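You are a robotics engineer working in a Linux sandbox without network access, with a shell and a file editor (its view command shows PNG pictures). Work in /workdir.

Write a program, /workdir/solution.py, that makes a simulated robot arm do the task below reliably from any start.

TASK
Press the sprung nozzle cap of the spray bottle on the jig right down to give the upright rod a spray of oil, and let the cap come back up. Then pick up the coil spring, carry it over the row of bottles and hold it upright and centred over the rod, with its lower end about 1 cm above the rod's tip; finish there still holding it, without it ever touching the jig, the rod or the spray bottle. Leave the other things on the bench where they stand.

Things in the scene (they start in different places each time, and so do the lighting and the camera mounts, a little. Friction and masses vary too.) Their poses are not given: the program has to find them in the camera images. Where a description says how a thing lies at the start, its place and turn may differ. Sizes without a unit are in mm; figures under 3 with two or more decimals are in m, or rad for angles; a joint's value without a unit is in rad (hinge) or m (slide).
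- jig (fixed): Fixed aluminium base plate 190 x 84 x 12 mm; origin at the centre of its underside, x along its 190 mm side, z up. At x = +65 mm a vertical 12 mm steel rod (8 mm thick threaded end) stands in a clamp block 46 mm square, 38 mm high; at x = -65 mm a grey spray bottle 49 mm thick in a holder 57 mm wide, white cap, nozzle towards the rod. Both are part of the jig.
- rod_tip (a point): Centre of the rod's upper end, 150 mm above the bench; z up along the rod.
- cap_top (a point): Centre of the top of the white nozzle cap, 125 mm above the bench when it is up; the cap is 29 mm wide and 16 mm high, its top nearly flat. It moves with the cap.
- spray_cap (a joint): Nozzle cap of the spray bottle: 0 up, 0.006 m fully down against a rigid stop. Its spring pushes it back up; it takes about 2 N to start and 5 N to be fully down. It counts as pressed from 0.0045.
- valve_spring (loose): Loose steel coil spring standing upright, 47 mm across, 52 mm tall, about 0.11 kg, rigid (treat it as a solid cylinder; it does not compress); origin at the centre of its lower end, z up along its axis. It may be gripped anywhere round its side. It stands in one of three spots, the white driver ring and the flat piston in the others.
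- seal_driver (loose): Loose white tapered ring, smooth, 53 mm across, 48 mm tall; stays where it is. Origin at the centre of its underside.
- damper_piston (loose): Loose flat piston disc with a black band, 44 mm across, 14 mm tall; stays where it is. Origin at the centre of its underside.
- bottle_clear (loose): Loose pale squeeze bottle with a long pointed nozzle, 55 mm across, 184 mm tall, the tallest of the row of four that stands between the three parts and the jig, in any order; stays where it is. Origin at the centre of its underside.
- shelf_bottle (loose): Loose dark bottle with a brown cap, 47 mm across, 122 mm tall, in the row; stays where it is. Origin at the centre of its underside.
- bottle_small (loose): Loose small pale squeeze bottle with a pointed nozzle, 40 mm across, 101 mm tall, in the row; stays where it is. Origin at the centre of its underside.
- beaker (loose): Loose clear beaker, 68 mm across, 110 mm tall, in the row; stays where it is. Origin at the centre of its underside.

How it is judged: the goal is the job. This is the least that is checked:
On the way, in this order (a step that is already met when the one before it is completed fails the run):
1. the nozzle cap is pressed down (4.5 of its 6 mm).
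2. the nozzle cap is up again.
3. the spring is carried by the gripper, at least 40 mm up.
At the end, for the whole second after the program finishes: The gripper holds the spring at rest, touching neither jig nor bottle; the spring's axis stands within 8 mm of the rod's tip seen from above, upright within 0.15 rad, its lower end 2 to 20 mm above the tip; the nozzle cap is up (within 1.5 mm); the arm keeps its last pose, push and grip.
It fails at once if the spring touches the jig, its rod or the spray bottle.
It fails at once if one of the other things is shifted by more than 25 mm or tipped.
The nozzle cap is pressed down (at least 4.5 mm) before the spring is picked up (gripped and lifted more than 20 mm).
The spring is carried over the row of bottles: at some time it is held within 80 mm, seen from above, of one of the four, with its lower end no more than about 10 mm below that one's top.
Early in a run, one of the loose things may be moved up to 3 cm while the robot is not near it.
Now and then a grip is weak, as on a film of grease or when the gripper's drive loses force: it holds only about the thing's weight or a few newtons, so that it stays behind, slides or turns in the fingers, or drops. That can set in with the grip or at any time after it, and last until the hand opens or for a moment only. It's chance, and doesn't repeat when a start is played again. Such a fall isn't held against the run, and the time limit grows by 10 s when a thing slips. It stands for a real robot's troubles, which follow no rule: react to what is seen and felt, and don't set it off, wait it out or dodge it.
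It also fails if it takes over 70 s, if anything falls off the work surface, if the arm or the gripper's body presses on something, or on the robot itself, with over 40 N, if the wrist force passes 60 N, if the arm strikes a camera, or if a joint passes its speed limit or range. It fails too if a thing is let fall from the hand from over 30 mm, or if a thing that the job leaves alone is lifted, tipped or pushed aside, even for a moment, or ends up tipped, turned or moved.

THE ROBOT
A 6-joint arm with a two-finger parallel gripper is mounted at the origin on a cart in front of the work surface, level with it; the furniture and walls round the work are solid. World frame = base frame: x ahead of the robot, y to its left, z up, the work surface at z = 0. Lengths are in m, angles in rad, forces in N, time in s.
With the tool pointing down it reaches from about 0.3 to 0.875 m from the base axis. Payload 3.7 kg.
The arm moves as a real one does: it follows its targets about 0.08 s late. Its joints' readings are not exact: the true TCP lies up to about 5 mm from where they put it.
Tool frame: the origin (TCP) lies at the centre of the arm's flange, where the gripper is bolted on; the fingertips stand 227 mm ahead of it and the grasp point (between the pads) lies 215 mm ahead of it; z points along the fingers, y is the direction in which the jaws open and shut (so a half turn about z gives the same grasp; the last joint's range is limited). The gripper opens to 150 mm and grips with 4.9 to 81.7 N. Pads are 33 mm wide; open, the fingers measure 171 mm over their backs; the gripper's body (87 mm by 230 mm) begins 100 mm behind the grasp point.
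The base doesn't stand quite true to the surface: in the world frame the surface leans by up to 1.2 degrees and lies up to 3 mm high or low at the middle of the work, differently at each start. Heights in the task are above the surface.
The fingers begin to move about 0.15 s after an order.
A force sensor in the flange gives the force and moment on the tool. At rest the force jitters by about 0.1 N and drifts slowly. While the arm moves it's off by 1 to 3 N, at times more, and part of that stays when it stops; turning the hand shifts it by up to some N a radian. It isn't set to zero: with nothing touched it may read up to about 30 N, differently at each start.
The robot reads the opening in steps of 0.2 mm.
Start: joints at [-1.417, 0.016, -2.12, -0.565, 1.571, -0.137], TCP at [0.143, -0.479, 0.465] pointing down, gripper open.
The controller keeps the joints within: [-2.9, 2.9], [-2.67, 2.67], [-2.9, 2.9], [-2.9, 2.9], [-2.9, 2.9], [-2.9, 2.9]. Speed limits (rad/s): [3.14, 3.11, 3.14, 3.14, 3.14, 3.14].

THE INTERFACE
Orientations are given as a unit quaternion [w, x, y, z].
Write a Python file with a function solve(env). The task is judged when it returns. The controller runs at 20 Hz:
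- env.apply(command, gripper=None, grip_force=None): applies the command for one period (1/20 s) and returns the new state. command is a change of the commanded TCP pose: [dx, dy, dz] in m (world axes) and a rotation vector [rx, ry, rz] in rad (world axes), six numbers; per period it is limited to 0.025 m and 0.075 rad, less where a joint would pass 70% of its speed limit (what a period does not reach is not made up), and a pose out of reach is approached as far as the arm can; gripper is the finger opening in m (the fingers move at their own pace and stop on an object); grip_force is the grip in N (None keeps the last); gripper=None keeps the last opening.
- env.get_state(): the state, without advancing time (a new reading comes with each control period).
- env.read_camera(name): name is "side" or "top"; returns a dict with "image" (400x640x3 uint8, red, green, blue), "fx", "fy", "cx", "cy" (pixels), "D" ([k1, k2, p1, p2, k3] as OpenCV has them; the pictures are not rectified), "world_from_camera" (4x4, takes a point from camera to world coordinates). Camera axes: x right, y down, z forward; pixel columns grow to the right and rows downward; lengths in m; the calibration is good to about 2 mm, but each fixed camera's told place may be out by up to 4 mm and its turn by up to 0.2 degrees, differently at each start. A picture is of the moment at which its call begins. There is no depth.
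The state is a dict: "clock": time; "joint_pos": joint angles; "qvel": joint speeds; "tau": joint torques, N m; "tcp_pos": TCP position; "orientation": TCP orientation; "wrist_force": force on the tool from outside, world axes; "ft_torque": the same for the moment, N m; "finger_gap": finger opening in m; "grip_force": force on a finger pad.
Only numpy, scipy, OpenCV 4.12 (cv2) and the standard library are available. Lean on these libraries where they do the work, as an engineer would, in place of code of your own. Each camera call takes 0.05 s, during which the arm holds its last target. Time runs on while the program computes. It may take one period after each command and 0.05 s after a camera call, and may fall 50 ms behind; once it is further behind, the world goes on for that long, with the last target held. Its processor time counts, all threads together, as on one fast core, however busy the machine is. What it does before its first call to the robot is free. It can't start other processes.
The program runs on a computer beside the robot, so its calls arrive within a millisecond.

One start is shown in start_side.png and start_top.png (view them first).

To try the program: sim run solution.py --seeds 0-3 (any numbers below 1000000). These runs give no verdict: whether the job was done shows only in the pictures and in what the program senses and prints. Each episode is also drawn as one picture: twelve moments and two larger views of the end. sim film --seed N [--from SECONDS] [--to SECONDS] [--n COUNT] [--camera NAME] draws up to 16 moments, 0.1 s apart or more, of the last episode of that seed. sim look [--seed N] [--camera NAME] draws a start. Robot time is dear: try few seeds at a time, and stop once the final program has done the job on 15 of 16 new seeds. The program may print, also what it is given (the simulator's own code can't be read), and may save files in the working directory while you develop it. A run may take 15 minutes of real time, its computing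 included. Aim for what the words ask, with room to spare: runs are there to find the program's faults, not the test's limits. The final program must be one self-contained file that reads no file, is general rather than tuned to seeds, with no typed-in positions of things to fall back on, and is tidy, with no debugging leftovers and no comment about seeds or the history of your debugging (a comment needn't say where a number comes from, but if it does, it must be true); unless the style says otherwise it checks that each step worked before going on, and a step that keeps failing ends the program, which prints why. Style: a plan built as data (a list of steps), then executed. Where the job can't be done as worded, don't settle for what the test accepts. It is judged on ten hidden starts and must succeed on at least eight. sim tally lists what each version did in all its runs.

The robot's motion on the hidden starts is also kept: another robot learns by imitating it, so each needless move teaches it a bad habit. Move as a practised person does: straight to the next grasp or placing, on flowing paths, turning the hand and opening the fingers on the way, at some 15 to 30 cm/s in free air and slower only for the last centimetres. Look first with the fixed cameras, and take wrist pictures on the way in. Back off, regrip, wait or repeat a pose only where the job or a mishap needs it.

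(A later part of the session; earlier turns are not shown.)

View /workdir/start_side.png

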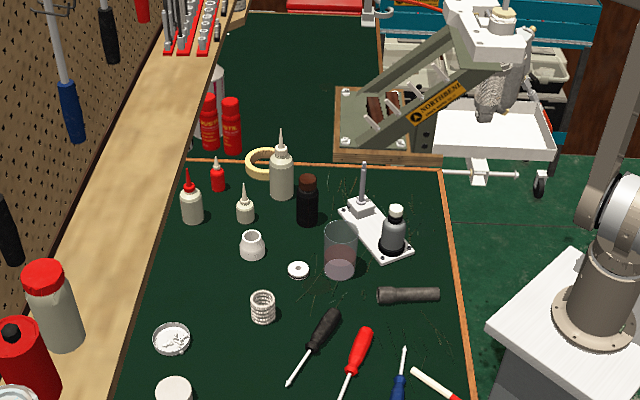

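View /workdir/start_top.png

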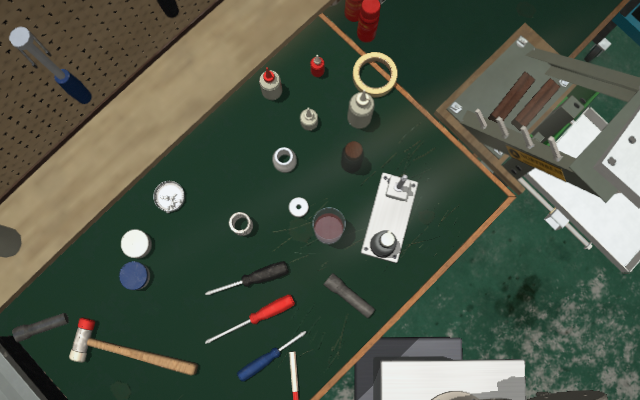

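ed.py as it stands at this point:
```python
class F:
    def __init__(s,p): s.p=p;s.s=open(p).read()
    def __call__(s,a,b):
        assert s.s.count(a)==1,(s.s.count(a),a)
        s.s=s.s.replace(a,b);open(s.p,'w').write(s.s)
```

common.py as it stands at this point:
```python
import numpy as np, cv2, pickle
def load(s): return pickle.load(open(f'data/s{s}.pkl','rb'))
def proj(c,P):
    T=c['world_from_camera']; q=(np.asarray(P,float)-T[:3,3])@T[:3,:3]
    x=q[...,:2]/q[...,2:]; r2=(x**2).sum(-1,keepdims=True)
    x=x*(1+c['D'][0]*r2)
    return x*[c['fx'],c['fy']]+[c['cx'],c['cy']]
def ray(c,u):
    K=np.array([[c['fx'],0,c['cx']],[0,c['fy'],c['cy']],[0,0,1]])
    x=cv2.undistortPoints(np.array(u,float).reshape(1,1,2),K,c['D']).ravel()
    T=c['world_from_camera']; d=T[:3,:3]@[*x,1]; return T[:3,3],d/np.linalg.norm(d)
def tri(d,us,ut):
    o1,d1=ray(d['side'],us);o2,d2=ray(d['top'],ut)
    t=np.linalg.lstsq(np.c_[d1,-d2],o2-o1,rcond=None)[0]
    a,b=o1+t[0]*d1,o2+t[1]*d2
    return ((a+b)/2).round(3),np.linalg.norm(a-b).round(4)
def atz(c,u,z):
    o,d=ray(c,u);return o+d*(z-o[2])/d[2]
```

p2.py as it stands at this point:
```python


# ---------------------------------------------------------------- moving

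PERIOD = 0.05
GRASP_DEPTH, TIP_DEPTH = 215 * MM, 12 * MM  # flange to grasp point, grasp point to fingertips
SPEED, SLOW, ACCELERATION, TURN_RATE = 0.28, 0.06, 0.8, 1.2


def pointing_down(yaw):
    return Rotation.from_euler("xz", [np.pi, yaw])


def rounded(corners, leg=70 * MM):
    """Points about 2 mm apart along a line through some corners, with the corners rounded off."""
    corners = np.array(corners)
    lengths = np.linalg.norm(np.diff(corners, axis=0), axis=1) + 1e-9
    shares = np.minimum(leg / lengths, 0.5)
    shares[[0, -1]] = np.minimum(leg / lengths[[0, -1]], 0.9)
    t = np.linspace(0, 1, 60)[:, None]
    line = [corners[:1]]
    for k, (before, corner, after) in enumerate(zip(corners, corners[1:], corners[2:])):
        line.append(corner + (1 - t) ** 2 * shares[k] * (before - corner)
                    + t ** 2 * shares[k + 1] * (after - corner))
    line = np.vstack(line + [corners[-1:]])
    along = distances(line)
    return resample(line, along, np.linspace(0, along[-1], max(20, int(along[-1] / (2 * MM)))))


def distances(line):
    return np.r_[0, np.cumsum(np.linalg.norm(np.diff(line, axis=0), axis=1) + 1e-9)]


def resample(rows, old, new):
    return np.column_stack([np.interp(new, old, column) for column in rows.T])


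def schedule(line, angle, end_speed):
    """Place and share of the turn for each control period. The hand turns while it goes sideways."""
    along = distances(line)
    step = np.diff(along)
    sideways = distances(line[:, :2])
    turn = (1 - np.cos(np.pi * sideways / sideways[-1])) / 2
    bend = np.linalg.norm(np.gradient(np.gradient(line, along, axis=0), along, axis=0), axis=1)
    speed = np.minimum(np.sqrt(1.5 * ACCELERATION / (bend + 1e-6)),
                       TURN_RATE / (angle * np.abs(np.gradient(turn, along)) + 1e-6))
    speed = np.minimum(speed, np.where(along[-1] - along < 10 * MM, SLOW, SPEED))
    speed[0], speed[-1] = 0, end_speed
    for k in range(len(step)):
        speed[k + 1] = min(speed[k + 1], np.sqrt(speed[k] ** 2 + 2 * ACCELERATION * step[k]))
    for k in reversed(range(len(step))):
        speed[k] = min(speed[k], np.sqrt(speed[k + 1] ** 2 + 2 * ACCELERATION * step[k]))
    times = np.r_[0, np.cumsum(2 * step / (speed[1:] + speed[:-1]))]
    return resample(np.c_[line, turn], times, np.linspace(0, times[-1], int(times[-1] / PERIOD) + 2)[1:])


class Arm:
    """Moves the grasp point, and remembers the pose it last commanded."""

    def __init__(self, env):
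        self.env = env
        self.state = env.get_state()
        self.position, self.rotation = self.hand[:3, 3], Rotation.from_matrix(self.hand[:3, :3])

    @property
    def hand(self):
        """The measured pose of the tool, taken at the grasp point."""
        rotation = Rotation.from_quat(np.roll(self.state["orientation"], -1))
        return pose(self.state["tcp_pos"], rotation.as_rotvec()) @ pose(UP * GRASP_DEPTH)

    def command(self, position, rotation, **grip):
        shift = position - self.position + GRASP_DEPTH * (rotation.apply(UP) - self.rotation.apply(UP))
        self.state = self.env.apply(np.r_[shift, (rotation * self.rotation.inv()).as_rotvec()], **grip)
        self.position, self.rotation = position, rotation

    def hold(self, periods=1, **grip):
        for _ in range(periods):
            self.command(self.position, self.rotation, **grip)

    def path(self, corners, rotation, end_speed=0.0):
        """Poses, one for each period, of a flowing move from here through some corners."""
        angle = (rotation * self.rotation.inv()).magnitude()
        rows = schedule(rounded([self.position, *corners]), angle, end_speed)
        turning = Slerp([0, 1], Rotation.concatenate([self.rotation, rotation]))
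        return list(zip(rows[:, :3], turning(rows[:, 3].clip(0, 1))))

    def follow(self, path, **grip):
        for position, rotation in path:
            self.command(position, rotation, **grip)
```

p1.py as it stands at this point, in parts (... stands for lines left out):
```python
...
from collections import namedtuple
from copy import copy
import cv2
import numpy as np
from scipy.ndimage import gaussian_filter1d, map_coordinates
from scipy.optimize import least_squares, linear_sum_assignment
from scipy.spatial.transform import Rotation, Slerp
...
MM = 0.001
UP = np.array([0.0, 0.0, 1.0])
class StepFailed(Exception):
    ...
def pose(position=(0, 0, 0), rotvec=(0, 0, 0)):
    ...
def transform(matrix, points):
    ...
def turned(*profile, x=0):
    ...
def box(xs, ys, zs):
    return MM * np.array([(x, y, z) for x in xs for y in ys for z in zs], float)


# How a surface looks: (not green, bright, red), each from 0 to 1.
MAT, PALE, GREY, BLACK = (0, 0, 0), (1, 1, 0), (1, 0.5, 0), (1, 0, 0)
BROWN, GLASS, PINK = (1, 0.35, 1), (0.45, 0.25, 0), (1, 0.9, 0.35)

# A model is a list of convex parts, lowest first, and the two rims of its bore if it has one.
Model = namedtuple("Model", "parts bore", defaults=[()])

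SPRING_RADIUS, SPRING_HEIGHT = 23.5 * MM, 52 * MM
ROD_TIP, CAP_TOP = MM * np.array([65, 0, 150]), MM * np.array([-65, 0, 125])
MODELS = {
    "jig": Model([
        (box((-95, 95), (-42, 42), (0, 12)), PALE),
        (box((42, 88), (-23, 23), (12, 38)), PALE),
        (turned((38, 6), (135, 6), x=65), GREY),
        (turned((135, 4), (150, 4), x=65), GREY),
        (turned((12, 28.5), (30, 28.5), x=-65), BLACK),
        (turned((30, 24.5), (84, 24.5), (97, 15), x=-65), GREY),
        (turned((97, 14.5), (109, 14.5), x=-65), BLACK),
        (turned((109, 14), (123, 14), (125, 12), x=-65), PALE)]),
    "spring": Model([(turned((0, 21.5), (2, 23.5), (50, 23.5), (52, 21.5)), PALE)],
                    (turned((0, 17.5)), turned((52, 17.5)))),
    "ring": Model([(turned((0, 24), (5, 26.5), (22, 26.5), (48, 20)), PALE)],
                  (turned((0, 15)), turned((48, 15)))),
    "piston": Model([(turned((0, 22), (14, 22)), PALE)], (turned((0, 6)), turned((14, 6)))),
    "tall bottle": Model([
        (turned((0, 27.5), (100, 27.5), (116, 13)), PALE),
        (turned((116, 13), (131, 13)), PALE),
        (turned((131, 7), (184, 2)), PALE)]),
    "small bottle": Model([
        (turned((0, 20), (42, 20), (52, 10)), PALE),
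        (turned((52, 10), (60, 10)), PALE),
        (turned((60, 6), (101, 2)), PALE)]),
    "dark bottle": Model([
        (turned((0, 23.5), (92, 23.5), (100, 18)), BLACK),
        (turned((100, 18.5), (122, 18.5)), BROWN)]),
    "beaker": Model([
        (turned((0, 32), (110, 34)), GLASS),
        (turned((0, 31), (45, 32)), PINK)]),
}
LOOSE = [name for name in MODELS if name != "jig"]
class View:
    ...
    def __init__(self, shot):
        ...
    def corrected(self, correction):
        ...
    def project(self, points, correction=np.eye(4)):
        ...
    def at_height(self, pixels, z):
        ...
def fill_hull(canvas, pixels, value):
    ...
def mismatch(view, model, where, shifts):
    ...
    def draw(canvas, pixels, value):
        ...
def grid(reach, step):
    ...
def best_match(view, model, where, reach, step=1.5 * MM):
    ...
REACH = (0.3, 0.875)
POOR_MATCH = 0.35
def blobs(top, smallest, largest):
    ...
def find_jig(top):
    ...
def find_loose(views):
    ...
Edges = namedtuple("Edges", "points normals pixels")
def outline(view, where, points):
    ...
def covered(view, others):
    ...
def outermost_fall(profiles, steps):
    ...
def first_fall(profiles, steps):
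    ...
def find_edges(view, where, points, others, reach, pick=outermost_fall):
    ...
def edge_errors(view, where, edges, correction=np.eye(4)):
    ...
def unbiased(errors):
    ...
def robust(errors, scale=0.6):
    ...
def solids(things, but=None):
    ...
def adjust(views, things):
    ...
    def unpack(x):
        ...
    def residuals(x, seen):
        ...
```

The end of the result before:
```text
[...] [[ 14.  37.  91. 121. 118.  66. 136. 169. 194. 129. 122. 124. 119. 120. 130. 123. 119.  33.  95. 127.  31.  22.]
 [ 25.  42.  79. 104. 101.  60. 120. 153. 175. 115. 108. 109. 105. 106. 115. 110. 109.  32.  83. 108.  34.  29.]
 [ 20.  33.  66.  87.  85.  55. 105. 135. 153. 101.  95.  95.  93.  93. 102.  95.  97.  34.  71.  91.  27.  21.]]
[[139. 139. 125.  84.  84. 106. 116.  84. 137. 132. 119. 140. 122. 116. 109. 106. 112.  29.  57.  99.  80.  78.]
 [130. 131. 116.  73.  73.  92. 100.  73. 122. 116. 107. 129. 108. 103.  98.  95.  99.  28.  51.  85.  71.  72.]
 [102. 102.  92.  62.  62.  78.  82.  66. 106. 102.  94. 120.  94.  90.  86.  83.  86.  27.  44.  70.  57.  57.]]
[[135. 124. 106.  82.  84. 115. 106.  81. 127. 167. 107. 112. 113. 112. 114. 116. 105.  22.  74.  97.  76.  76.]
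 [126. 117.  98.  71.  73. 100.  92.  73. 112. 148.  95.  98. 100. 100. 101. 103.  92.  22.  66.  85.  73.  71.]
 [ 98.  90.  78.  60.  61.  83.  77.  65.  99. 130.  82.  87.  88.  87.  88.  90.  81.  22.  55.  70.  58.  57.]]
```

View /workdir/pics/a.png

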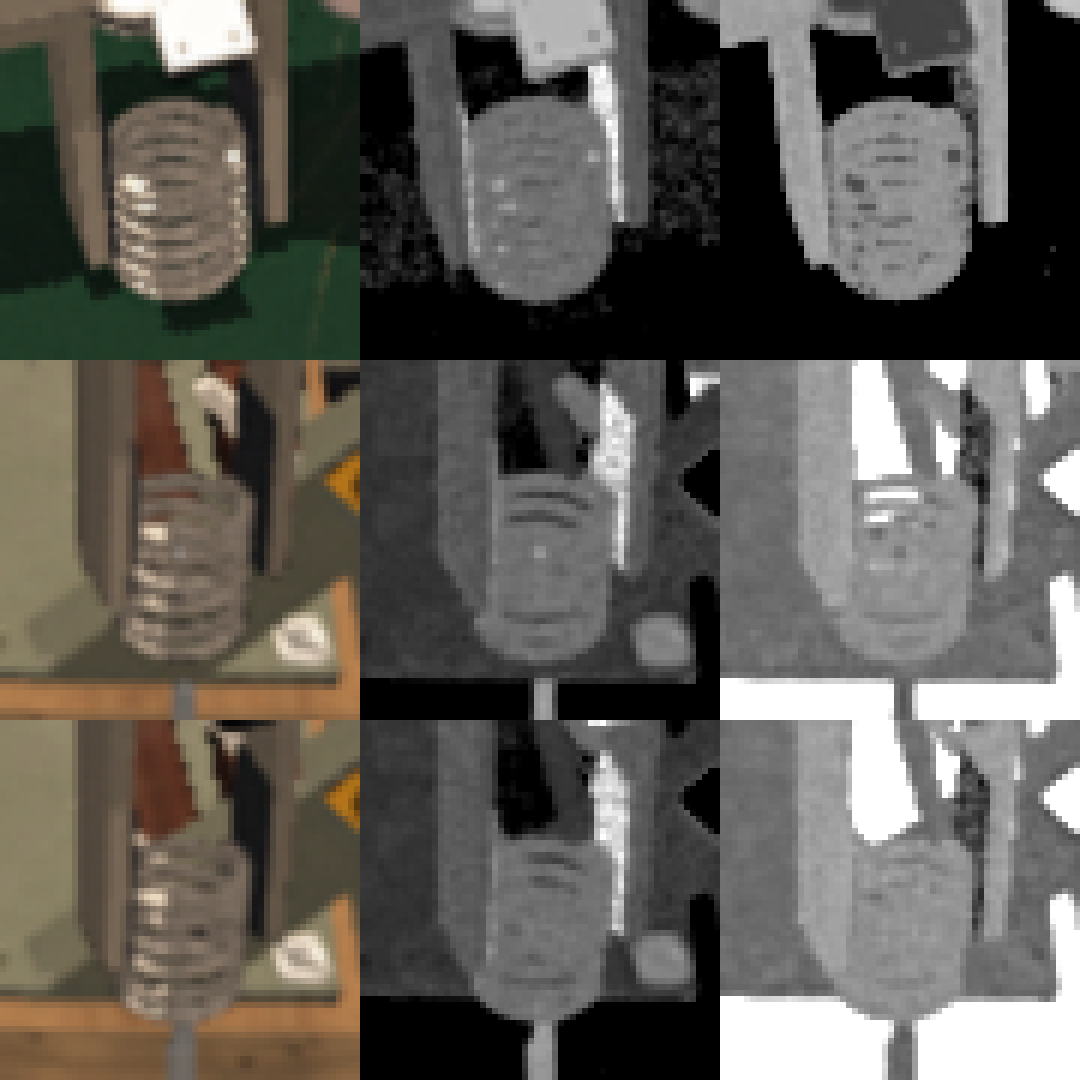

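```bash
cd /workdir; python3 - <<'E'
from ed import F
R=F('p2.py')
R("0.28, 0.06, 0.8, 1.2","0.27, 0.06, 0.8, 0.95")
R('''        self.state = env.get_state()
''','''        self.state = env.get_state()
        self.step = np.zeros(3)
''')
R('''        self.position, self.rotation = position, rotation
''','''        self.step, self.position, self.rotation = position - self.position, position, rotation
''')
R('''    def path(self''','''    def brake(self):
        """Break off a move without a jolt."""
        step = self.step
        for share in (0.7, 0.4, 0.15, 0):
            self.command(self.position + share * step, self.rotation)

    def path(self''')
E
cat > p3.py <<'E'


# ---------------------------------------------------------------- the hand

# Shapes in the tool's axes, from the grasp point. Boxes are (x range, y range, z range) in mm.
BODY = [((-28, 28), (-115, 115), (-215, -100)),  # housing
        ((-62, -28), (-18, 18), (-135, -100)),  # bracket on its side
        ((-40, 40), (-40, 40), (-340, -215))]  # wrist
LID = np.vstack([box((-23.8, 23.8), (-106.7, 106.7), (-213.2,)),  # the housing's white top face
                 box((-18.8, 18.8), (-111.7, 111.7), (-213.2,))])
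OPEN, SHUT, GRIP_FORCE, LIGHT_GRIP = 75 * MM, 30 * MM, 40.0, 7.0

# The wall shelf over the back of the bench: the hand keeps to normal . point < distance.
SHELF_NORMAL, SHELF_DISTANCE = np.array([1, 1, 0]) / np.sqrt(2), 0.78
AMPLE = 22 * MM


def hand_boxes(gap):
    inner = gap / MM / 2
    return BODY + [((-16.5, 16.5), ys, (-100, 12)) for ys in ((inner, inner + 11), (-inner - 11, -inner))]


def clearance(hand, gap, points):
    """The least distance of the hand from some points and from the shelf."""
    boxes = MM * np.array(hand_boxes(gap))
    middles, halves = boxes.mean(2), np.ptp(boxes, axis=2) / 2
    local = (points - hand[:3, 3]) @ hand[:3, :3]
    outside = np.maximum(np.abs(local[:, None] - middles) - halves, 0)
    shelf = transform(hand, middles) @ SHELF_NORMAL + halves @ np.abs(SHELF_NORMAL @ hand[:3, :3])
    return min(np.sqrt((outside ** 2).sum(2).min(initial=1)), SHELF_DISTANCE - shelf.max())


def as_pose(position, rotation):
    return pose(position, rotation.as_rotvec())


def hue(image):
    """Red and blue against green, which shade changes little."""
    logs = np.log(cv2.GaussianBlur(image, (0, 0), 0.6) + 4)
    return logs[..., ::2] - logs[..., 1:2]


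# ---------------------------------------------------------------- the job

BOTTLES = ["tall bottle", "small bottle", "dark bottle", "beaker"]
CAP_STROKE = 6 * MM
HOVER, HOLD_ABOVE = 35 * MM, 11 * MM  # the spring's lower end over the rod's tip
CLUTTER_HEIGHT = 32 * MM


class Job:
    """What is known of the scene, and the steps that act on it.

    Places are as the cameras see them; `offset` takes the arm's readings to those.
    """

    def __init__(self, env):
        self.env, self.arm = env, Arm(env)
        self.cameras = {"side": np.eye(4), "top": np.eye(4)}
        self.offset = np.zeros(3)
        self.bench = self.things = self.clutter = self.backdrop = None
        self.grasp = self.cap_bottom = self.in_hand = self.spring_hue = None
        self.slide = 0.0

    # ---- knowledge

    @property
    def hand(self):
        return pose(self.offset) @ self.arm.hand

    @property
    def rod_tip(self):
        return transform(self.things["jig"], ROD_TIP)

    @property
    def held_spring(self):
        return self.hand @ self.in_hand @ pose(-UP * self.slide)

    @property
    def holding(self):
        return abs(self.arm.state["finger_gap"] - 2 * SPRING_RADIUS) < 3 * MM

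    def obstacles(self, but=None):
        return np.vstack(solids(self.things, but) + [self.clutter])

    def hand_solids(self):
        return [transform(self.hand, box(*b)) for b in hand_boxes(self.arm.state["finger_gap"])]

    def wrist_solids(self):
        link = pose(self.arm.state["tcp_pos"], UP * self.arm.state["joint_pos"][0])
        return [transform(self.hand, turned((-205, 38), (-340, 38))),
                transform(link, box((-230, 0), (-38, 38), (40, 115)))]

    # ---- looking

    def look(self, *names):
        return {name: View(self.env.read_camera(name)).corrected(self.cameras[name])
                for name in names or self.cameras}

    def track_things(self, views):
        """Find the loose things near where they last stood. True if one has been moved."""
        shifts = grid(36 * MM, 1.5 * MM)
        unmoved = np.linalg.norm(shifts, axis=1) < 2.5 * MM
        moved = False
        for name in LOOSE:
            costs = sum(np.minimum(mismatch(view, MODELS[name], self.things[name], shifts), POOR_MATCH)
                        for view in views.values())
            if costs.min() < costs[unmoved].min() - 0.04:
                self.things[name] = pose(shifts[costs.argmin()]) @ self.things[name]
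                moved = True
        return moved

    def fit_spring(self, views):
        """Refine the standing spring's place from its outline."""
        where = self.things["spring"]
        others = solids(self.things, but="spring") + self.hand_solids() + self.wrist_solids()
        seen = [(view, find_edges(view, where, MODELS["spring"].parts[0][0], others, 3))
                for view in views.values()]

        def residuals(x):
            errors = [unbiased(edge_errors(view, where @ pose(x * MM), edges)) for view, edges in seen]
            return np.r_[robust(np.concatenate(errors)), x / 1.5]

        self.things["spring"] = where @ pose(MM * least_squares(residuals, np.zeros(2), method="lm").x)

    def fit_hand(self, views):
        """Refine the offset of the arm's readings from the outline of the housing's top face."""
        prior = self.offset
        for reach, scale in ((5, 1.5), (2, 0.6)):
            hand, start = self.hand, self.offset
            seen = [(view, find_edges(view, hand, LID, self.wrist_solids(), reach, first_fall))
                    for view in views.values()]
            if sum(len(edges.points) for _, edges in seen) < 25:
                return False

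            def residuals(x):
                errors = [edge_errors(view, pose(x * MM) @ hand, edges) for view, edges in seen]
                return np.r_[0.5 * robust(np.concatenate(errors), scale),
                             (x + (start - prior) / MM) / [4, 4, 1]]

            self.offset = start + MM * least_squares(residuals, np.zeros(3), method="lm", ftol=1e-3).x
        return True

    def silhouette(self, view, where):
        pixels = view.project(transform(where, MODELS["spring"].parts[0][0]))
        return fill_hull(np.zeros(view.image.shape[:2], np.uint8), pixels, 1) > 0

    def measure_slide(self, view):
        """See how far the spring has slid down in the fingers, by its hue against the backdrop's.

        Returns False if too little of it shows.
        """
        where, shape = self.hand @ self.in_hand, MODELS["spring"].parts[0][0]
        slides = MM * np.arange(-6, 46)
        outlines = view.project(transform(where, shape - slides[:, None, None] * UP))
        corner = np.maximum(outlines.min((0, 1)).astype(int) - 2, 0)
        far = np.maximum(outlines.max((0, 1)).astype(int) + 3, corner + 1)
        window = np.s_[corner[1]:far[1], corner[0]:far[0]]
        now, before = view.image[window], self.backdrop[window]
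        unlike_spring = np.linalg.norm(hue(now) - self.spring_hue, axis=2)
        unlike_backdrop = np.linalg.norm(hue(now) - hue(before), axis=2)
        unchanged = np.abs(now - before).max(2) < 8
        evidence = np.where(unchanged, -1, np.clip((unlike_backdrop - unlike_spring) / 0.04, -1, 1))
        evidence[covered(view, self.hand_solids())[window] > 0] = 0
        scores = np.array([(fill_hull(np.zeros(evidence.shape, np.uint8), pixels - corner, 1) * evidence).sum()
                           for pixels in outlines])
        self.dbg = (now, evidence, outlines[gaussian_filter1d(scores, 1.5).argmax()] - corner, scores)  #D
        if scores.max() < 25:
            return False
        self.slide = slides[gaussian_filter1d(scores, 1.5).argmax()]
        return True

    # ---- planning

    def choose_pose(self, options, gap, obstacles):
        """Of some (hand pose, cost) options, one with room about it that takes little turning
        and lets the side camera see between the fingers."""
        hands = np.array([hand for hand, _ in options])
        place, present = hands[0, :3, 3], self.hand
        sight = place[:2] - self.side_camera[:2]
        hidden = np.abs(hands[:, :2, 1] @ sight) / np.linalg.norm(sight)
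        turns = np.angle((hands[:, :2, 1] @ [1, 1j]) / (present[:2, 1] @ [1, 1j]))
        swing = np.angle((place[:2] @ [1, 1j]) / (present[:2, 3] @ [1, 1j]))
        last_joint = self.arm.state["joint_pos"][5] + swing - turns
        costs = np.array([cost for _, cost in options]) + np.abs(turns) + 5 * np.maximum(hidden - 0.45, 0)
        near = obstacles[np.linalg.norm(obstacles[:, :2] - place[:2], axis=1) < 0.16]
        best, best_cost, best_room = None, np.inf, 0.0
        for k in np.argsort(costs):
            if costs[k] < best_cost and abs(last_joint[k]) < 2.6:
                room = clearance(hands[k], gap, near)
                cost = costs[k] + 0.4 * max(AMPLE - room, 0) / MM
                if cost < best_cost:
                    best, best_cost, best_room = hands[k], cost, room
        if best_room < 4 * MM:
            raise StepFailed("there is no room for the hand")
        self.room = best_room  #D
        return best

    def plan_grasp(self):
        spring = self.things["spring"]
        options = [(pose(transform(spring, UP * height), UP * yaw) @ pose(rotvec=(np.pi, 0, 0))
                    @ pose(rotvec=(0, lean, 0)), cost + 12 * abs(lean))
                   for height, cost in ((26 * MM, 0), (36 * MM, 1.2))
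                   for lean in (0, -0.2, 0.2) for yaw in np.radians(np.arange(0, 360, 6))]
        self.grasp = self.choose_pose(options, OPEN, self.obstacles(but="spring"))

    def plan_hold(self):
        """The hand's pose that has the spring upright a little way over the rod."""
        options = [(pose(self.rod_tip + UP * HOVER, UP * yaw) @ np.linalg.inv(self.in_hand), 0)
                   for yaw in np.radians(np.arange(0, 360, 6))]
        return self.choose_pose(options, 2 * SPRING_RADIUS, self.obstacles(but="spring"))

    def path(self, goal, corners=(), end_speed=0.0):
        return self.arm.path([corner - self.offset for corner in (*corners, goal[:3, 3])],
                             Rotation.from_matrix(goal[:3, :3]), end_speed)

    def arch(self, goal, hang, via=(), end_speed=0.0):
        """A path up, across and down to a pose, `hang` above whatever stands along the way."""
        here, there = self.arm.position + self.offset, goal[:3, 3]
        aligned = np.allclose(goal[:3, :3], self.hand[:3, :3], atol=0.12)
        if aligned and np.linalg.norm((there - here)[:2]) < 10 * MM:
            return self.path(goal, end_speed=end_speed)
        stops = np.array([here[:2], *via, there[:2]])
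        along = distances(stops)
        line = resample(stops, along, np.linspace(0, along[-1], 40))
        points = self.obstacles()
        beside = np.linalg.norm(points[:, None, :2] - line, axis=2).min(1) < 75 * MM
        height = max(points[beside, 2].max(initial=0) + hang, here[2] + 2 * MM, there[2] + 10 * MM)
        return self.path(goal, [np.r_[stop, height] for stop in stops], end_speed)

    def over_the_row(self, start, end):
        """The least detour, if any is needed, that passes right over one of the bottles."""
        detours = []
        for name in BOTTLES:
            bottle = self.things[name][:2, 3]
            line = np.linspace(start[:2], end[:2], 50)[10:-5]
            aside = min(line - bottle, key=np.linalg.norm)
            if np.linalg.norm(aside) < 40 * MM:
                return []
            detours.append(bottle + 25 * MM * aside / np.linalg.norm(aside))
        return [min(detours, key=lambda via: distances(np.array([start[:2], via, end[:2]]))[-1])]

    def glance(self, path):
        """Take a side picture on the move: the arm is sent ahead for the period that it takes."""
        (first, _), (second, rotation) = path.pop(0), path.pop(0)
        half_turn = Rotation.from_rotvec(0.75 * (rotation * self.arm.rotation.inv()).as_rotvec())
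        self.arm.command((first + second) / 2, half_turn * self.arm.rotation)
        return self.look("side")

    def check_grip(self):
        if not self.holding:
            raise StepFailed("the spring is not between the fingers")

    # ---- steps

    def survey(self):
        views = self.look()
        self.cameras, self.bench, self.things = adjust(
            views, {"jig": find_jig(views["top"]), **find_loose(views)})
        side, top = (views[name].corrected(self.cameras[name]) for name in ("side", "top"))
        self.backdrop, self.side_camera = side.image, side.pose[:3, 3]
        unknown = (top.looks[..., 0] > 0.7) & (covered(top, solids(self.things, but="jig")) == 0)
        unknown = cv2.morphologyEx(unknown.astype(np.uint8), cv2.MORPH_OPEN, np.ones((4, 4)))
        rims = np.vstack(cv2.findContours(unknown, cv2.RETR_LIST, cv2.CHAIN_APPROX_NONE)[0])
        self.clutter = top.at_height(rims[::4], CLUTTER_HEIGHT)
        self.plan_grasp()

    def go_to_cap(self):
        """Shut the fingers and turn the hand for the later grasp on the way."""
        above = transform(self.things["jig"], CAP_TOP) + UP * (TIP_DEPTH + 8 * MM)
        yaw = np.arctan2(self.grasp[0, 1], -self.grasp[1, 1])
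        options = [(as_pose(above, pointing_down(yaw + turn)), 8 * abs(turn))
                   for turn in np.radians(np.arange(-90, 91, 10))]
        goal = self.choose_pose(options, 0, self.obstacles(but="jig"))
        line = np.linspace(self.hand[:2, 3], above[:2], 50)
        nearest = min(line, key=np.linalg.norm)
        outward = (REACH[0] + 40 * MM) / np.linalg.norm(nearest)
        via = [nearest * outward] if outward > 1 else []
        self.arm.follow(self.arch(goal, TIP_DEPTH + 35 * MM, via, end_speed=0.02),
                        gripper=0.0, grip_force=GRIP_FORCE)
        if np.linalg.norm(self.hand[:3, 3] - above) > 8 * MM or self.arm.state["finger_gap"] > 5 * MM:
            raise StepFailed("the shut fingers did not arrive over the cap")

    def press_cap(self):
        """Push down until the cap meets its stop, creeping for the last of its stroke."""
        arm = self.arm
        bottom = transform(self.things["jig"], CAP_TOP)[2] - CAP_STROKE + TIP_DEPTH
        heights, forces = [arm.hand[2, 3]], [arm.state["wrist_force"][2]]
        free, touch = forces[0], heights[0]
        while forces[-1] - free < 8:
            if heights[-1] < bottom - 10 * MM:
                raise StepFailed("the fingers did not meet the cap's stop")
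            if forces[-1] - free < 1.2:
                free, touch = np.median(forces[-7:]), heights[-1]
            nearly_down = touch - heights[-1] > 3.8 * MM or forces[-1] - free > 4.5
            arm.command(arm.position - UP * (0.25 if nearly_down else 0.9) * MM, arm.rotation)
            heights.append(arm.hand[2, 3])
            forces.append(arm.state["wrist_force"][2])
        if touch - heights[-1] < 4.5 * MM:
            raise StepFailed("what the fingers pressed did not give way like the cap")
        self.cap_bottom = heights[-1]
        self.offset[2] = bottom - self.cap_bottom
        print(f"cap pressed to its stop, {(touch - heights[-1]) / MM:.1f} mm from the first touch")

    def look_again(self):
        """While the bottle sprays, see where the hand truly is and whether anything was moved."""
        views = self.look()
        self.fit_hand(views)
        self.track_things(views)
        self.fit_spring(views)
        self.plan_grasp()

    def release_cap(self):
        """Rise slowly; the cap has come up if it is felt to follow the fingers."""
        arm, rises, forces = self.arm, [], []
        while arm.hand[2, 3] < self.cap_bottom + CAP_STROKE + 2 * MM:
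            arm.command(arm.position + UP * 1.3 * MM, arm.rotation)
            rises.append(arm.hand[2, 3] - self.cap_bottom)
            forces.append(arm.state["wrist_force"][2])
        self.follow = np.interp(4.5 * MM, rises, forces) - forces[-1]  #D
        if np.interp(4.5 * MM, rises, forces) - forces[-1] < 0.7:
            raise StepFailed("the cap did not come back up")

    def go_to_spring(self):
        """Open the fingers at the top of the arch, and look once more as the descent begins."""
        arm = self.arm
        path = self.arch(self.grasp, TIP_DEPTH + 30 * MM)
        top = max(position[2] for position, _ in path)
        looked = top < self.grasp[2, 3] + 60 * MM
        while path:
            arm.command(*path.pop(0), gripper=OPEN if arm.position[2] > top - 20 * MM else None)
            if not looked and len(path) > 3 and np.linalg.norm((path[-1][0] - arm.position)[:2]) < 40 * MM:
                looked = True
                if self.track_things(self.glance(path)):
                    arm.brake()
                    self.fit_spring(self.look("side"))
                    self.plan_grasp()
                    path = self.arch(self.grasp, TIP_DEPTH + 30 * MM)
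            self.check_no_knock()
        if np.linalg.norm((self.hand - self.grasp)[:3, 3]) > 10 * MM:
            raise StepFailed("the hand did not arrive at the spring")

    def check_no_knock(self):
        pass

    def grip_spring(self):
        """Shut the fingers, and meanwhile see where the hand stands to the spring."""
        arm = self.arm
        arm.hold(4, gripper=SHUT, grip_force=GRIP_FORCE)
        views = self.look()
        self.fit_hand(views)
        for _ in range(20):
            arm.hold()
            if arm.state["grip_force"] > GRIP_FORCE / 2 or arm.state["finger_gap"] < SHUT + 5 * MM:
                break
        self.in_hand, self.slide = np.linalg.inv(self.hand) @ self.things["spring"], 0.0
        self.pre = self.in_hand[:3, 3].copy()  #D
        self.in_hand[1, 3] = 0  # the jaws centre it
        self.things["spring"] = self.held_spring
        self.check_grip()
        if arm.state["grip_force"] < GRIP_FORCE / 2:
            raise StepFailed("the grip is weak")
        side = views["side"]
        shown = self.silhouette(side, self.held_spring) & (side.looks[..., :2].min(2) > 0.7)
        bare = shown & (covered(side, self.hand_solids() + solids(self.things, but="spring")) == 0)
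        if bare.sum() > 20:
            self.spring_hue = np.median(hue(side.image)[bare], axis=0)

    def carry_spring(self):
        """Carry it over the bottles to the rod, with a glance at it in the fingers on the way up."""
        arm, goal, start = self.arm, self.plan_hold(), self.held_spring[:3, 3]
        hang = self.hand[2, 3] - start[2] + 40 * MM
        path = self.arch(goal, hang, self.over_the_row(start, self.rod_tip))
        looked = False
        while path:
            arm.command(*path.pop(0))
            self.check_grip()
            if not looked and self.held_spring[2, 3] > start[2] + 40 * MM:
                looked = True
                self.measure_slide(self.glance(path)["side"])
                if self.slide > 10 * MM or arm.state["grip_force"] < GRIP_FORCE / 4:
                    raise StepFailed("the spring is slipping")

    def centre_spring(self):
        """See how the spring stands to the rod's tip and take up the difference, until there is none."""
        arm = self.arm
        for _ in range(6):
            arm.hold(3)
            views, slide = self.look(), self.slide
            self.check_grip()
            if not (self.fit_hand(views) and self.measure_slide(views["side"])):
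                continue
            if self.slide > 22 * MM or arm.state["grip_force"] < GRIP_FORCE / 4:
                raise StepFailed("the spring is slipping")
            if self.slide > slide + 4 * MM:
                continue
            spring = self.held_spring[:3, 3] - self.rod_tip
            error = UP * HOLD_ABOVE - spring
            if np.linalg.norm(error[:2]) < 2.5 * MM and abs(error[2]) < 3.5 * MM:
                print(f"spring held {spring[2] / MM:.1f} mm above the rod's tip, "
                      f"{np.linalg.norm(spring[:2]) / MM:.1f} mm off its axis")
                return
            arm.follow(arm.path([arm.position + error], arm.rotation))
        raise StepFailed("the spring is not seen to come to rest over the rod")

    # ---- recoveries

    def back_off(self):
        self.arm.follow(self.arm.path([self.arm.position + UP * 30 * MM], self.arm.rotation))
        self.arm.hold(3)
        self.fit_hand(self.look())

    def let_go(self):
        """Stand the spring back in its place if it is still held, open the hand, and find it anew."""
        arm = self.arm
        arm.brake()
        if self.holding:
            self.measure_slide(self.look("side")["side"])
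            above = pose(UP * (max(self.slide, 0) + 10 * MM)) @ self.grasp
            if self.hand[2, 3] > above[2, 3]:
                path = self.arch(above, self.grasp[2, 3] + 45 * MM)
                while path and self.holding:
                    arm.command(*path.pop(0))
                arm.brake()
        if self.holding:
            # Under a light grip the bench pushes the spring back up between the fingers.
            arm.hold(2, grip_force=LIGHT_GRIP)
            arm.follow(self.path(self.grasp))
            arm.hold(8, gripper=OPEN)
        else:
            arm.hold(gripper=OPEN)
            self.find_spring()

    def find_spring(self):
        raise StepFailed("todo")


Step = namedtuple("Step", "name action recovery resume", defaults=[None, None])

PLAN = [
    Step("survey the bench", Job.survey),
    Step("go to the cap", Job.go_to_cap),
    Step("press the cap", Job.press_cap, Job.back_off, "go to the cap"),
    Step("look again", Job.look_again),
    Step("release the cap", Job.release_cap, Job.back_off, "go to the cap"),
    Step("go to the spring", Job.go_to_spring),
    Step("grip the spring", Job.grip_spring, Job.let_go, "go to the spring"),
    Step("carry it over the bottles", Job.carry_spring, Job.let_go, "go to the spring"),
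    Step("centre it over the rod", Job.centre_spring, Job.let_go, "go to the spring"),
]
TRIES = 3


def solve(env):
    job, names = Job(env), [step.name for step in PLAN]
    failures, index = dict.fromkeys(names, 0), 0
    while index < len(PLAN):
        step = PLAN[index]
        try:
            step.action(job)
            index += 1
        except StepFailed as reason:
            failures[step.name] += 1
            print(f"{step.name}: {reason}")
            try:
                if failures[step.name] == TRIES:
                    raise StepFailed(f"this step has failed {TRIES} times")
                if step.recovery:
                    step.recovery(job)
            except StepFailed as final:
                print(f"giving up: {final}")
                return
            index = names.index(step.resume or step.name)
E
python3 - <<'E'
from ed import F
R=F('p3.py')
R('''        unknown = (top''','''        shown = self.silhouette(side, self.things["spring"]) & (side.looks[..., :2].min(2) > 0.7)
        self.spring_hue = np.median(hue(side.image)[shown], axis=0)
        unknown = (top''')
E
cat > dbg.py <<'E'


import pickle, time
np.set_printoptions(precision=1, suppress=True, linewidth=200)
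LOG=[];SL=[];TR=[]
def _wrap(name,fmt):
    f=getattr(Job,name)
    def g(self,*a,**k):
        old={n:w.copy() for n,w in (self.things or {}).items()}
        t=time.process_time();r=f(self,*a,**k)
        print('  %.2f %s (%dms)'%(self.arm.state['clock'],name,1e3*(time.process_time()-t)),fmt(self,r,old));return r
    setattr(Job,name,g)
_wrap('fit_hand',lambda s,r,o:(r,s.offset*1e3))
_wrap('measure_slide',lambda s,r,o:(SL.append(s.dbg),r,round(s.slide*1e3),int(s.dbg[3].max()))[1:])
_mv=lambda s,r,o:{n:(s.things[n]-o[n])[:2,3]*1e3 for n in o if (s.things[n]!=o[n]).any()}
_wrap('track_things',_mv);_wrap('fit_spring',_mv)
_wrap('choose_pose',lambda s,r,o:'yaw %d lean %.2f at %s room %d'%(np.degrees(np.arctan2(r[0,1],-r[1,1])),r[2,0],r[:3,3]*1e3,s.room*1e3))
_look=Job.look
def look(self,*n):
    v=_look(self,*n);LOG.append(({k:(x.image.astype('u1'),x.pose,x.focal,x.centre,x.distortion) for k,x in v.items()},self.hand,self.arm.state));JOB[:]=[self];return v
Job.look=look;JOB=[]
_cmd=Arm.command
def cmd(self,*a,**k):
    _cmd(self,*a,**k);s=self.state;TR.append([s['clock'],*self.position,s['finger_gap'],s['grip_force'],*s['wrist_force'],*s['tcp_pos']])
Arm.command=cmd
_solve=solve
def solve(env):
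    try: _solve(env)
    finally:
        j=JOB[0];T=np.array(TR);print('follow',round(getattr(j,'follow',0),1),'pre',getattr(j,'pre',0)*1e3)
        w=T[(abs(T[:,4]-.047)<.002)&(T[:,5]<30)&(T[:,0]>8)]
        print('weak',w[:,[0,5]].tolist().__len__(),w[:12,[0,5]].ravel(),'gaps',[(round(float(a),1),round(float(b),2)) for a,b in zip(T[:-1,0],np.diff(T[:,0])) if b>.06])
        pickle.dump((LOG,SL,T,j.things,j.in_hand),open('data/run.pkl','wb'))
E
cat > go.sh <<'E'
cat p1.py p2.py p3.py dbg.py $EXTRA > x.py
for s in "$@"; do rm -f data/run.pkl; sim run x.py --seeds $s | grep -v '^1 run\|printed:'; [ -f data/run.pkl ] && mv data/run.pkl data/r$s.pkl; done
E
cat > t3.py <<'E'
# offline planner check on the recorded starts, with one thing shifted by 3 cm
exec(open('p1.py').read()+open('p2.py').read()+open('p3.py').read())
from common import load
import copy as cp
rng=np.random.default_rng(0)
class Env:
    def __init__(s,d): s.d=d;s.p=np.array([.143,-.479,.465]);s.r=pointing_down(-1.28);s.g=.15;s.L=[]
    def get_state(s):
        q1=np.arctan2(s.p[1],s.p[0])-.137;m=s.r.as_matrix();q6=(q1-np.arctan2(m[0,1],-m[1,1])+np.pi)%(2*np.pi)-np.pi
        return dict(tcp_pos=s.p,orientation=np.roll(s.r.as_quat(),1),joint_pos=[q1,0,0,0,0,q6],finger_gap=s.g,wrist_force=np.zeros(3))
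    def read_camera(s,n): return s.d[n]
    def apply(s,c,gripper=None,grip_force=None):
        assert np.linalg.norm(c[:3])<.0166 and np.linalg.norm(c[3:])<.05,c
        s.p=s.p+c[:3];s.r=Rotation.from_rotvec(c[3:])*s.r
        if gripper is not None:s.g=gripper
        return s.get_state()
for s in range(20):
    j0=Job(Env(load(s)));j0.survey();j0.go_to_cap();out=[]
    for k in range(4):
        j=cp.deepcopy(j0)
        while k:
            a=rng.uniform(0,6.3);W=pose([.03*np.cos(a),.03*np.sin(a)])@j.things['spring']
            if min(np.linalg.norm((W-j.things[n])[:2,3]) for n in LOOSE[1:])>.066: j.things['spring']=W;break
        j.plan_grasp();r=j.room;O=j.obstacles('spring');p=j.arch(j.grasp,.042);top=max(q[2] for q,_ in p)
        i=next(i for i,(q,_) in enumerate(p) if q[2]>top-.02)
        c1=min(clearance(as_pose(*q),OPEN if n>i+3 else 0,O) for n,q in enumerate(p) if n>3);j.arm.follow(p)
        assert np.allclose(j.hand,j.grasp,atol=1e-3),(j.hand,j.grasp)
        j.in_hand=np.linalg.inv(j.hand)@j.things['spring'];g=j.plan_hold();via=j.over_the_row(j.hand[:3,3],j.rod_tip)
        p=j.arch(g,j.in_hand[2,3]+.04,via);c2=min(clearance(as_pose(*q),.047,O) for q in p)
        S=np.array([(as_pose(*q)@j.in_hand)[:3,3] for q in p])
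        ov=min(np.linalg.norm(S[S[:,2]>h,:2]-j.things[n][:2,3],axis=1).min(initial=1) for n,h in zip(BOTTLES,(.184,.101,.122,.11)))
        c3=min(np.hypot(np.maximum(np.linalg.norm(O[:,:2]-q[:2],axis=1)-.0235,0),np.maximum(q[2]-O[:,2],0)).min() for q in S)
        Y=lambda r:np.degrees(np.arctan2(r[0,1],-r[1,1]))
        out.append('y%4d>%4d l%4.1f r%2d/%2d/%2d/%2d ov%2d%s'%(Y(j.grasp),Y(g),j.grasp[2,0],r*1e3,c1*1e3,c2*1e3,c3*1e3,ov*1e3,'*' if via else ' '))
    print('%2d'%s,' | '.join(out))
E
OMP_NUM_THREADS=1 python3 t3.py
```

```text
 0 y   0> -17 l 0.0 r13/13/14/26 ov14  | y  12> -17 l 0.0 r 5/ 5/ 6/ 8 ov25  | y  29> -17 l 0.0 r22/22/23/34 ov 1  | y  36> -17 l 0.0 r25/25/26/34 ov 2 
 1 y -90> -66 l 0.0 r 7/ 7/ 7/28 ov32  | y-102> -66 l 0.0 r12/12/12/25 ov29* | y -84> -66 l 0.0 r23/23/21/18 ov15  | y  24> -18 l 0.0 r19/19/21/29 ov30*
Traceback (most recent call last):
  File "/workdir/t3.py", line 27, in <module>
    assert np.allclose(j.hand,j.grasp,atol=1e-3),(j.hand,j.grasp)
           ~~~~~~~~~~~^^^^^^^^^^^^^^^^^^^^^^^^^^
AssertionError: (array([[ 9.80066578e-01, -7.25077250e-16,  1.98669331e-01,
         6.90645655e-01],
       [-7.89295001e-16, -1.00000000e+00,  2.44045725e-16,
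         3.42680915e-01],
       [ 1.98669331e-01, -3.95989769e-16, -9.80066578e-01,
         4.50398767e-02],
       [ 0.00000000e+00,  0.00000000e+00,  0.00000000e+00,
         1.00000000e+00]]), array([[ 9.80066578e-01,  0.00000000e+00,  1.98669331e-01,
         6.05217842e-01],
       [ 2.43299760e-17, -1.00000000e+00, -1.20023540e-16,
         3.42680915e-01],
       [ 1.98669331e-01,  1.22464680e-16, -9.80066578e-01,
         3.64685052e-02],
       [ 0.00000000e+00,  0.00000000e+00,  0.00000000e+00,
         1.00000000e+00]]))
```

```bash
cd /workdir; sed -i 's/self.position + GRASP_DEPTH/self.position - GRASP_DEPTH/' p2.py; sed -i 's/LIGHT_GRIP = 75 \* MM/LIGHT_GRIP = 67 * MM/' p3.py; OMP_NUM_THREADS=1 python3 t3.py; bash go.sh 2 0
```

```text
 0 y   6> -17 l 0.0 r17/17/18/26 ov14  | y  12> -17 l 0.0 r 8/ 8/ 8/ 8 ov25  | y  29> -17 l 0.0 r22/22/23/34 ov 1  | y  36> -17 l 0.0 r25/25/26/34 ov 2 
 1 y   6> -17 l 0.0 r12/12/14/28 ov32  | y  24> -18 l 0.0 r15/15/17/25 ov30* | y  96> 113 l 0.0 r22/22/21/18 ov15  | y  24> -18 l 0.0 r19/19/21/29 ov30*
 2 y   0> -23 l 0.2 r21/21/22/34 ov32  | y -12> -23 l 0.2 r19/19/19/30 ov25  | y   6> -23 l 0.2 r 9/ 9/ 9/30 ov15  | y   6> -23 l 0.0 r14/14/16/26 ov21 
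 3 y   6> -24 l 0.2 r13/13/13/31 ov 7  | y  42> 107 l 0.0 r24/24/24/34 ov21  | y  12> -24 l 0.0 r25/24/25/33 ov 4  | y  24> -24 l 0.2 r12/12/14/28 ov13 
 4 y -90> -72 l 0.0 r25/24/25/31 ov 7  | y -66> -66 l 0.0 r31/24/33/34 ov10  | y-108> -72 l 0.0 r19/19/23/32 ov25  | y -66> -66 l 0.0 r28/24/30/34 ov 6 
 5 y  54> 113 l 0.0 r22/22/23/34 ov26  | y  54> 113 l 0.0 r22/22/23/34 ov39  | y  54> 113 l 0.0 r23/23/23/34 ov28* | y  66> 113 l 0.0 r14/14/17/29 ov33 
 6 y -66> -65 l 0.0 r16/16/17/34 ov40* | y -59> -59 l 0.0 r14/14/16/33 ov36* | y -59> -59 l 0.0 r13/13/15/33 ov36* | y -78> -65 l 0.0 r14/14/15/20 ov43*
 7 y -72> -66 l 0.0 r22/22/22/29 ov19  | y -59> -60 l 0.0 r22/22/22/34 ov23  | y  29> -17 l 0.0 r27/27/28/32 ov 9  | y -59> -60 l 0.0 r32/31/37/30 ov19 
 8 y  29> -23 l 0.0 r24/24/24/34 ov26  | y  36> -23 l 0.0 r23/23/23/34 ov28  | y  48> 107 l 0.0 r24/24/24/23 ov34  | y  36> -23 l 0.0 r32/24/32/34 ov20 
 9 y-102> -72 l 0.0 r28/28/28/34 ov14  | y-108> -72 l 0.0 r26/26/26/34 ov28  | y-102> -72 l 0.0 r25/25/25/34 ov 8  | y -66> -66 l 0.0 r22/22/22/34 ov 2 
10 y -23> -23 l 0.0 r22/22/26/34 ov25  | y -23> -23 l 0.0 r25/25/32/34 ov20  | y -23> -23 l 0.0 r25/25/24/20 ov29* | y -23> -23 l 0.0 r22/22/30/34 ov22 
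11 y -96> -71 l 0.0 r23/23/25/34 ov38  | y -72> -71 l 0.0 r21/21/21/34 ov28  | y -18> -24 l 0.0 r23/23/25/34 ov29* | y -72> -71 l 0.0 r23/23/23/34 ov29*
12 y -66> -65 l 0.0 r26/25/ 3/29 ov45* | y -66> -65 l 0.0 r25/25/ 5/ 8 ov46* | y -66> -65 l 0.0 r34/25/ 0/34 ov44* | y-102> -65 l 0.0 r17/17/ 9/10 ov47*
seed 2: ran (12.91 s, 0.96 s of it while the program computed)
  peaks (forces smoothed over 0.04 s; joint_speed as a share of its limit): {'wrist_N': 14.36, 'joint_speed': 0.31}
      0.00 choose_pose (19ms) yaw 0 lean 0.20 at [605.2 342.7  36.5] room 21
      0.00 choose_pose (0ms) yaw 0 lean 0.00 at [491.3  92.8 141.7] room 94
    cap pressed to its stop, 6.4 mm from the first touch
      5.41 fit_hand (7ms) (True, array([5.1, 0.7, 2.8]))
      5.41 track_things (30ms) {'spring': array([15. , 10.5])}
      5.41 fit_spring (8ms) {'spring': array([-0.1, -0.2])}
      5.41 choose_pose (31ms) yaw 18 lean 0.00 at [620.1 353.   36.5] room 11
      7.21 track_things (15ms) {}
      8.11 fit_hand (7ms) (True, array([6.2, 1.2, 3.4]))
      8.26 choose_pose (0ms) yaw -24 lean -0.01 at [618.   55.7 220.3] room 64
      8.76 measure_slide (4ms) (True, -1, 123)
      10.81 fit_hand (7ms) (True, array([ 5.2, -0.4,  3.2]))
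      10.81 measure_slide (3ms) (True, 1, 280)
      11.51 fit_hand (11ms) (True, array([ 5.2, -0.1,  3.4]))
      11.51 measure_slide (0ms) (True, 1, 276)
    spring held 10.1 mm above the rod's tip, 0.5 mm off its axis
    follow 3.0 pre [-1.8 -0.6 38.3]
    weak 58 [ 8.5 29.9  8.6 29.8  8.6 29.8  8.7 29.7  8.7 29.7  8.8 29.7  8.9 29.7  8.9 29.7  9.  29.7  9.  29.7  9.1 29.7  9.1 29.7] gaps [(5.4, 0.15), (7.2, 0.1), (8.1, 0.15), (8.8, 0.1), (10.8, 0.15)]
seed 2 drawn, picture: /workdir/pics/film_24_2.png
seed 0: ran (12.89 s, 1.04 s of it while the program computed)
  peaks (forces smoothed over 0.04 s; joint_speed as a share of its limit): {'wrist_N': 15.06, 'joint_speed': 0.32}
      0.00 choose_pose (16ms) yaw 6 lean 0.00 at [519.9 408.1  35.7] room 17
      0.00 choose_pose (0ms) yaw 6 lean -0.00 at [437.5 195.8 142.8] room 61
    cap pressed to its stop, 6.9 mm from the first touch
      5.54 fit_hand (7ms) (True, array([ 2.9, -0.4, -0.2]))
      5.54 track_things (31ms) {'spring': array([  3. , -16.5])}
      5.54 fit_spring (7ms) {'spring': array([-0.3, -0.6])}
      5.54 choose_pose (23ms) yaw 0 lean 0.00 at [522.6 391.   35.7] room 14
      7.19 track_things (15ms) {}
      8.34 fit_hand (8ms) (True, array([ 3.8, -0.2,  0.2]))
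      8.49 choose_pose (4ms) yaw -18 lean 0.00 at [561.7 152.2 220.2] room 63
      8.99 measure_slide (4ms) (True, -2, 306)
      10.79 fit_hand (7ms) (True, array([ 3.3, -1.7, -0. ]))
      10.79 measure_slide (3ms) (True, 0, 282)
      11.49 fit_hand (8ms) (True, array([ 3.3, -1.6, -0.2]))
      11.49 measure_slide (4ms) (True, 0, 303)
    spring held 9.9 mm above the rod's tip, 0.3 mm off its axis
    follow 3.3 pre [-1.6  0.1 37.6]
    weak 54 [ 8.7 20.9  8.7 19.8  8.8 19.7  8.8 19.7  8.9 19.7  8.9 19.7  9.  19.7  9.1 19.7  9.1 19.7  9.2 19.7  9.2 19.7  9.3 19.7] gaps [(5.5, 0.15), (7.2, 0.1), (8.3, 0.15), (9.0, 0.1), (10.8, 0.15)]
seed 0 drawn, picture: /workdir/pics/film_25_0.png
Traceback (most recent call last):
  File "/workdir/t3.py", line 24, in <module>
    j.plan_grasp();r=j.room;O=j.obstacles('spring');p=j.arch(j.grasp,.042);top=max(q[2] for q,_ in p)
    ~~~~~~~~~~~~^^
  File "<string>", line 667, in plan_grasp
  File "<string>", line 657, in choose_pose
StepFailed: there is no room for the hand
```

View /workdir/pics/film_24_2.png

```bash
cd /workdir; python3 -c "
import pickle,numpy as np
np.set_printoptions(precision=1,suppress=True,linewidth=200)
for s in (0,2):
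  T=pickle.load(open(f'data/r{s}.pkl','rb'))[2];m=T[:,0]>7.9;print(T[m,5]);print(T[m,4]*1e3)"
```

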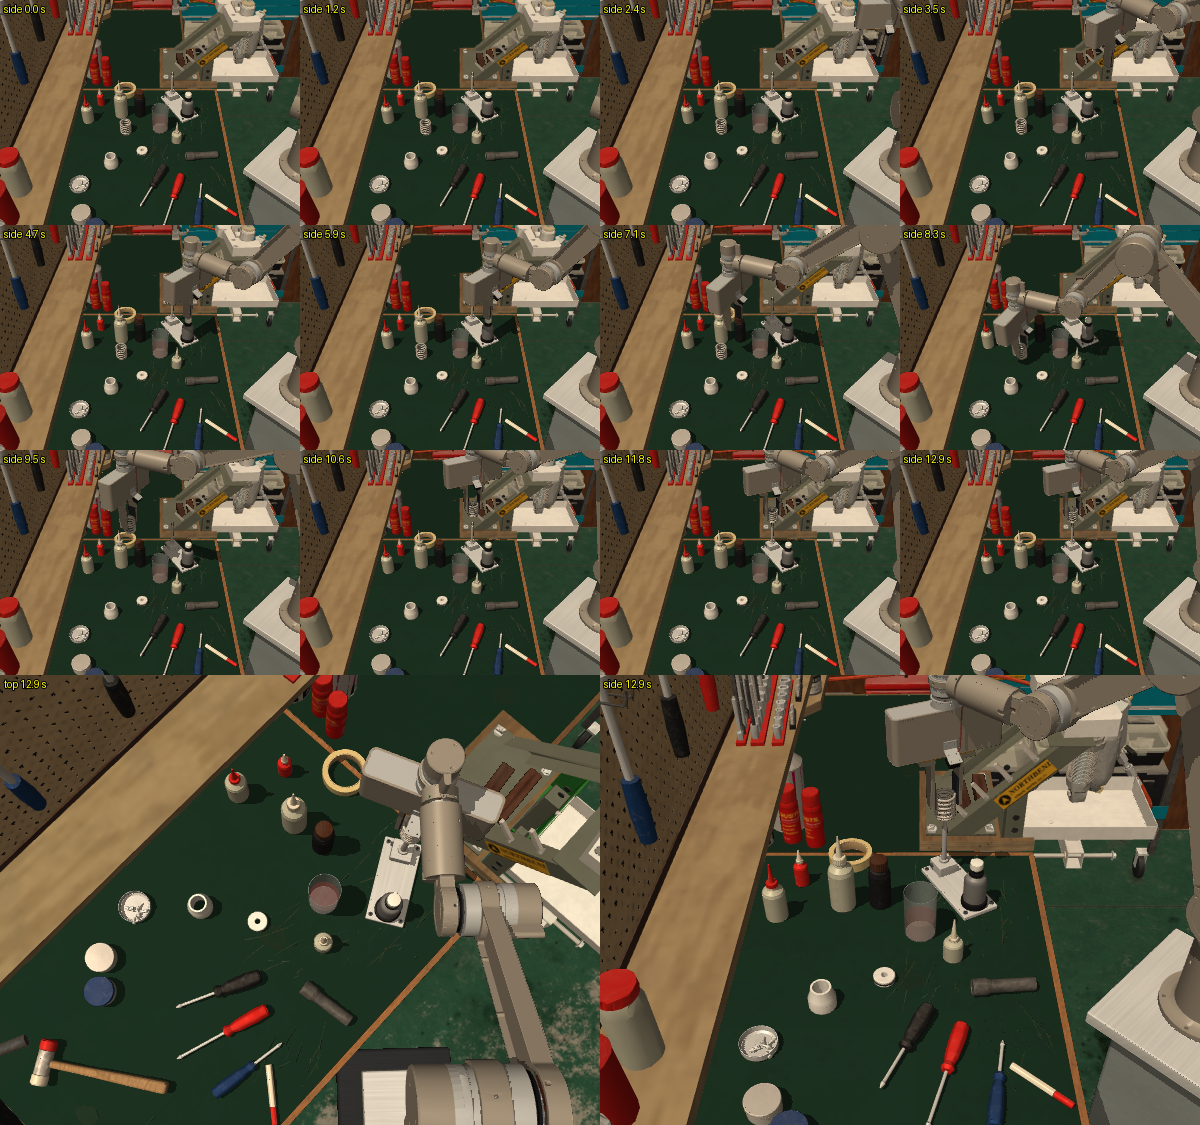

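```text
[ 0.   0.   0.   0.   0.   0.   0.   0.   0.  40.  40.  40.  32.2 20.9 19.8 19.7 19.7 19.7 19.7 19.7 19.7 19.7 19.7 19.7 19.7 19.7 19.7 19.7 19.7 19.7 19.7 19.7 19.7 19.7 19.7 19.7 19.7 19.7 19.7
 19.7 19.7 19.7 19.7 19.7 19.7 19.7 19.7 19.7 19.7 19.7 19.7 19.7 19.7 19.7 19.7 19.7 19.7 19.7 19.7 19.7 19.7 19.7 19.7 19.7 19.7 19.7 19.7]
[67.1 67.1 67.1 67.1 67.1 67.1 67.1 67.1 63.2 46.6 46.6 46.6 46.7 46.7 46.9 46.9 46.9 46.9 46.9 46.9 46.9 46.9 46.9 46.9 46.9 46.9 46.9 46.9 46.9 46.9 46.9 46.9 46.9 46.9 46.9 46.9 46.9 46.9 46.9
 46.9 46.9 46.9 46.9 46.9 46.9 46.9 46.9 46.9 46.9 46.9 46.9 46.9 46.9 46.9 46.9 46.9 46.9 46.9 46.9 46.9 46.9 46.9 46.9 46.9 46.9 46.9 46.9]
[ 0.   0.   0.   0.   0.  39.9 39.9 39.9 40.1 30.8 29.9 29.8 29.8 29.7 29.7 29.7 29.7 29.7 29.7 29.7 29.7 29.7 29.7 29.7 29.7 29.7 29.7 29.7 29.7 29.7 29.7 29.7 29.7 29.7 29.7 29.7 29.7 29.7 29.7
 29.7 29.7 29.7 29.7 29.7 29.7 29.7 29.7 29.7 29.7 29.7 29.7 29.7 29.7 29.7 29.7 29.7 29.7 29.7 29.7 29.7 29.7 29.7 29.7 29.7 29.7 29.7 29.7 29.7]
[67.1 67.1 67.1 67.1 63.2 46.6 46.6 46.6 46.6 46.7 46.7 46.7 46.7 46.7 46.7 46.7 46.7 46.7 46.7 46.7 46.7 46.7 46.7 46.7 46.7 46.7 46.7 46.7 46.7 46.7 46.7 46.7 46.7 46.7 46.7 46.7 46.7 46.7 46.7
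 46.7 46.7 46.7 46.7 46.7 46.7 46.7 46.7 46.7 46.7 46.7 46.7 46.7 46.7 46.7 46.7 46.7 46.7 46.7 46.7 46.7 46.7 46.7 46.7 46.7 46.7 46.7 46.7 46.7]
```

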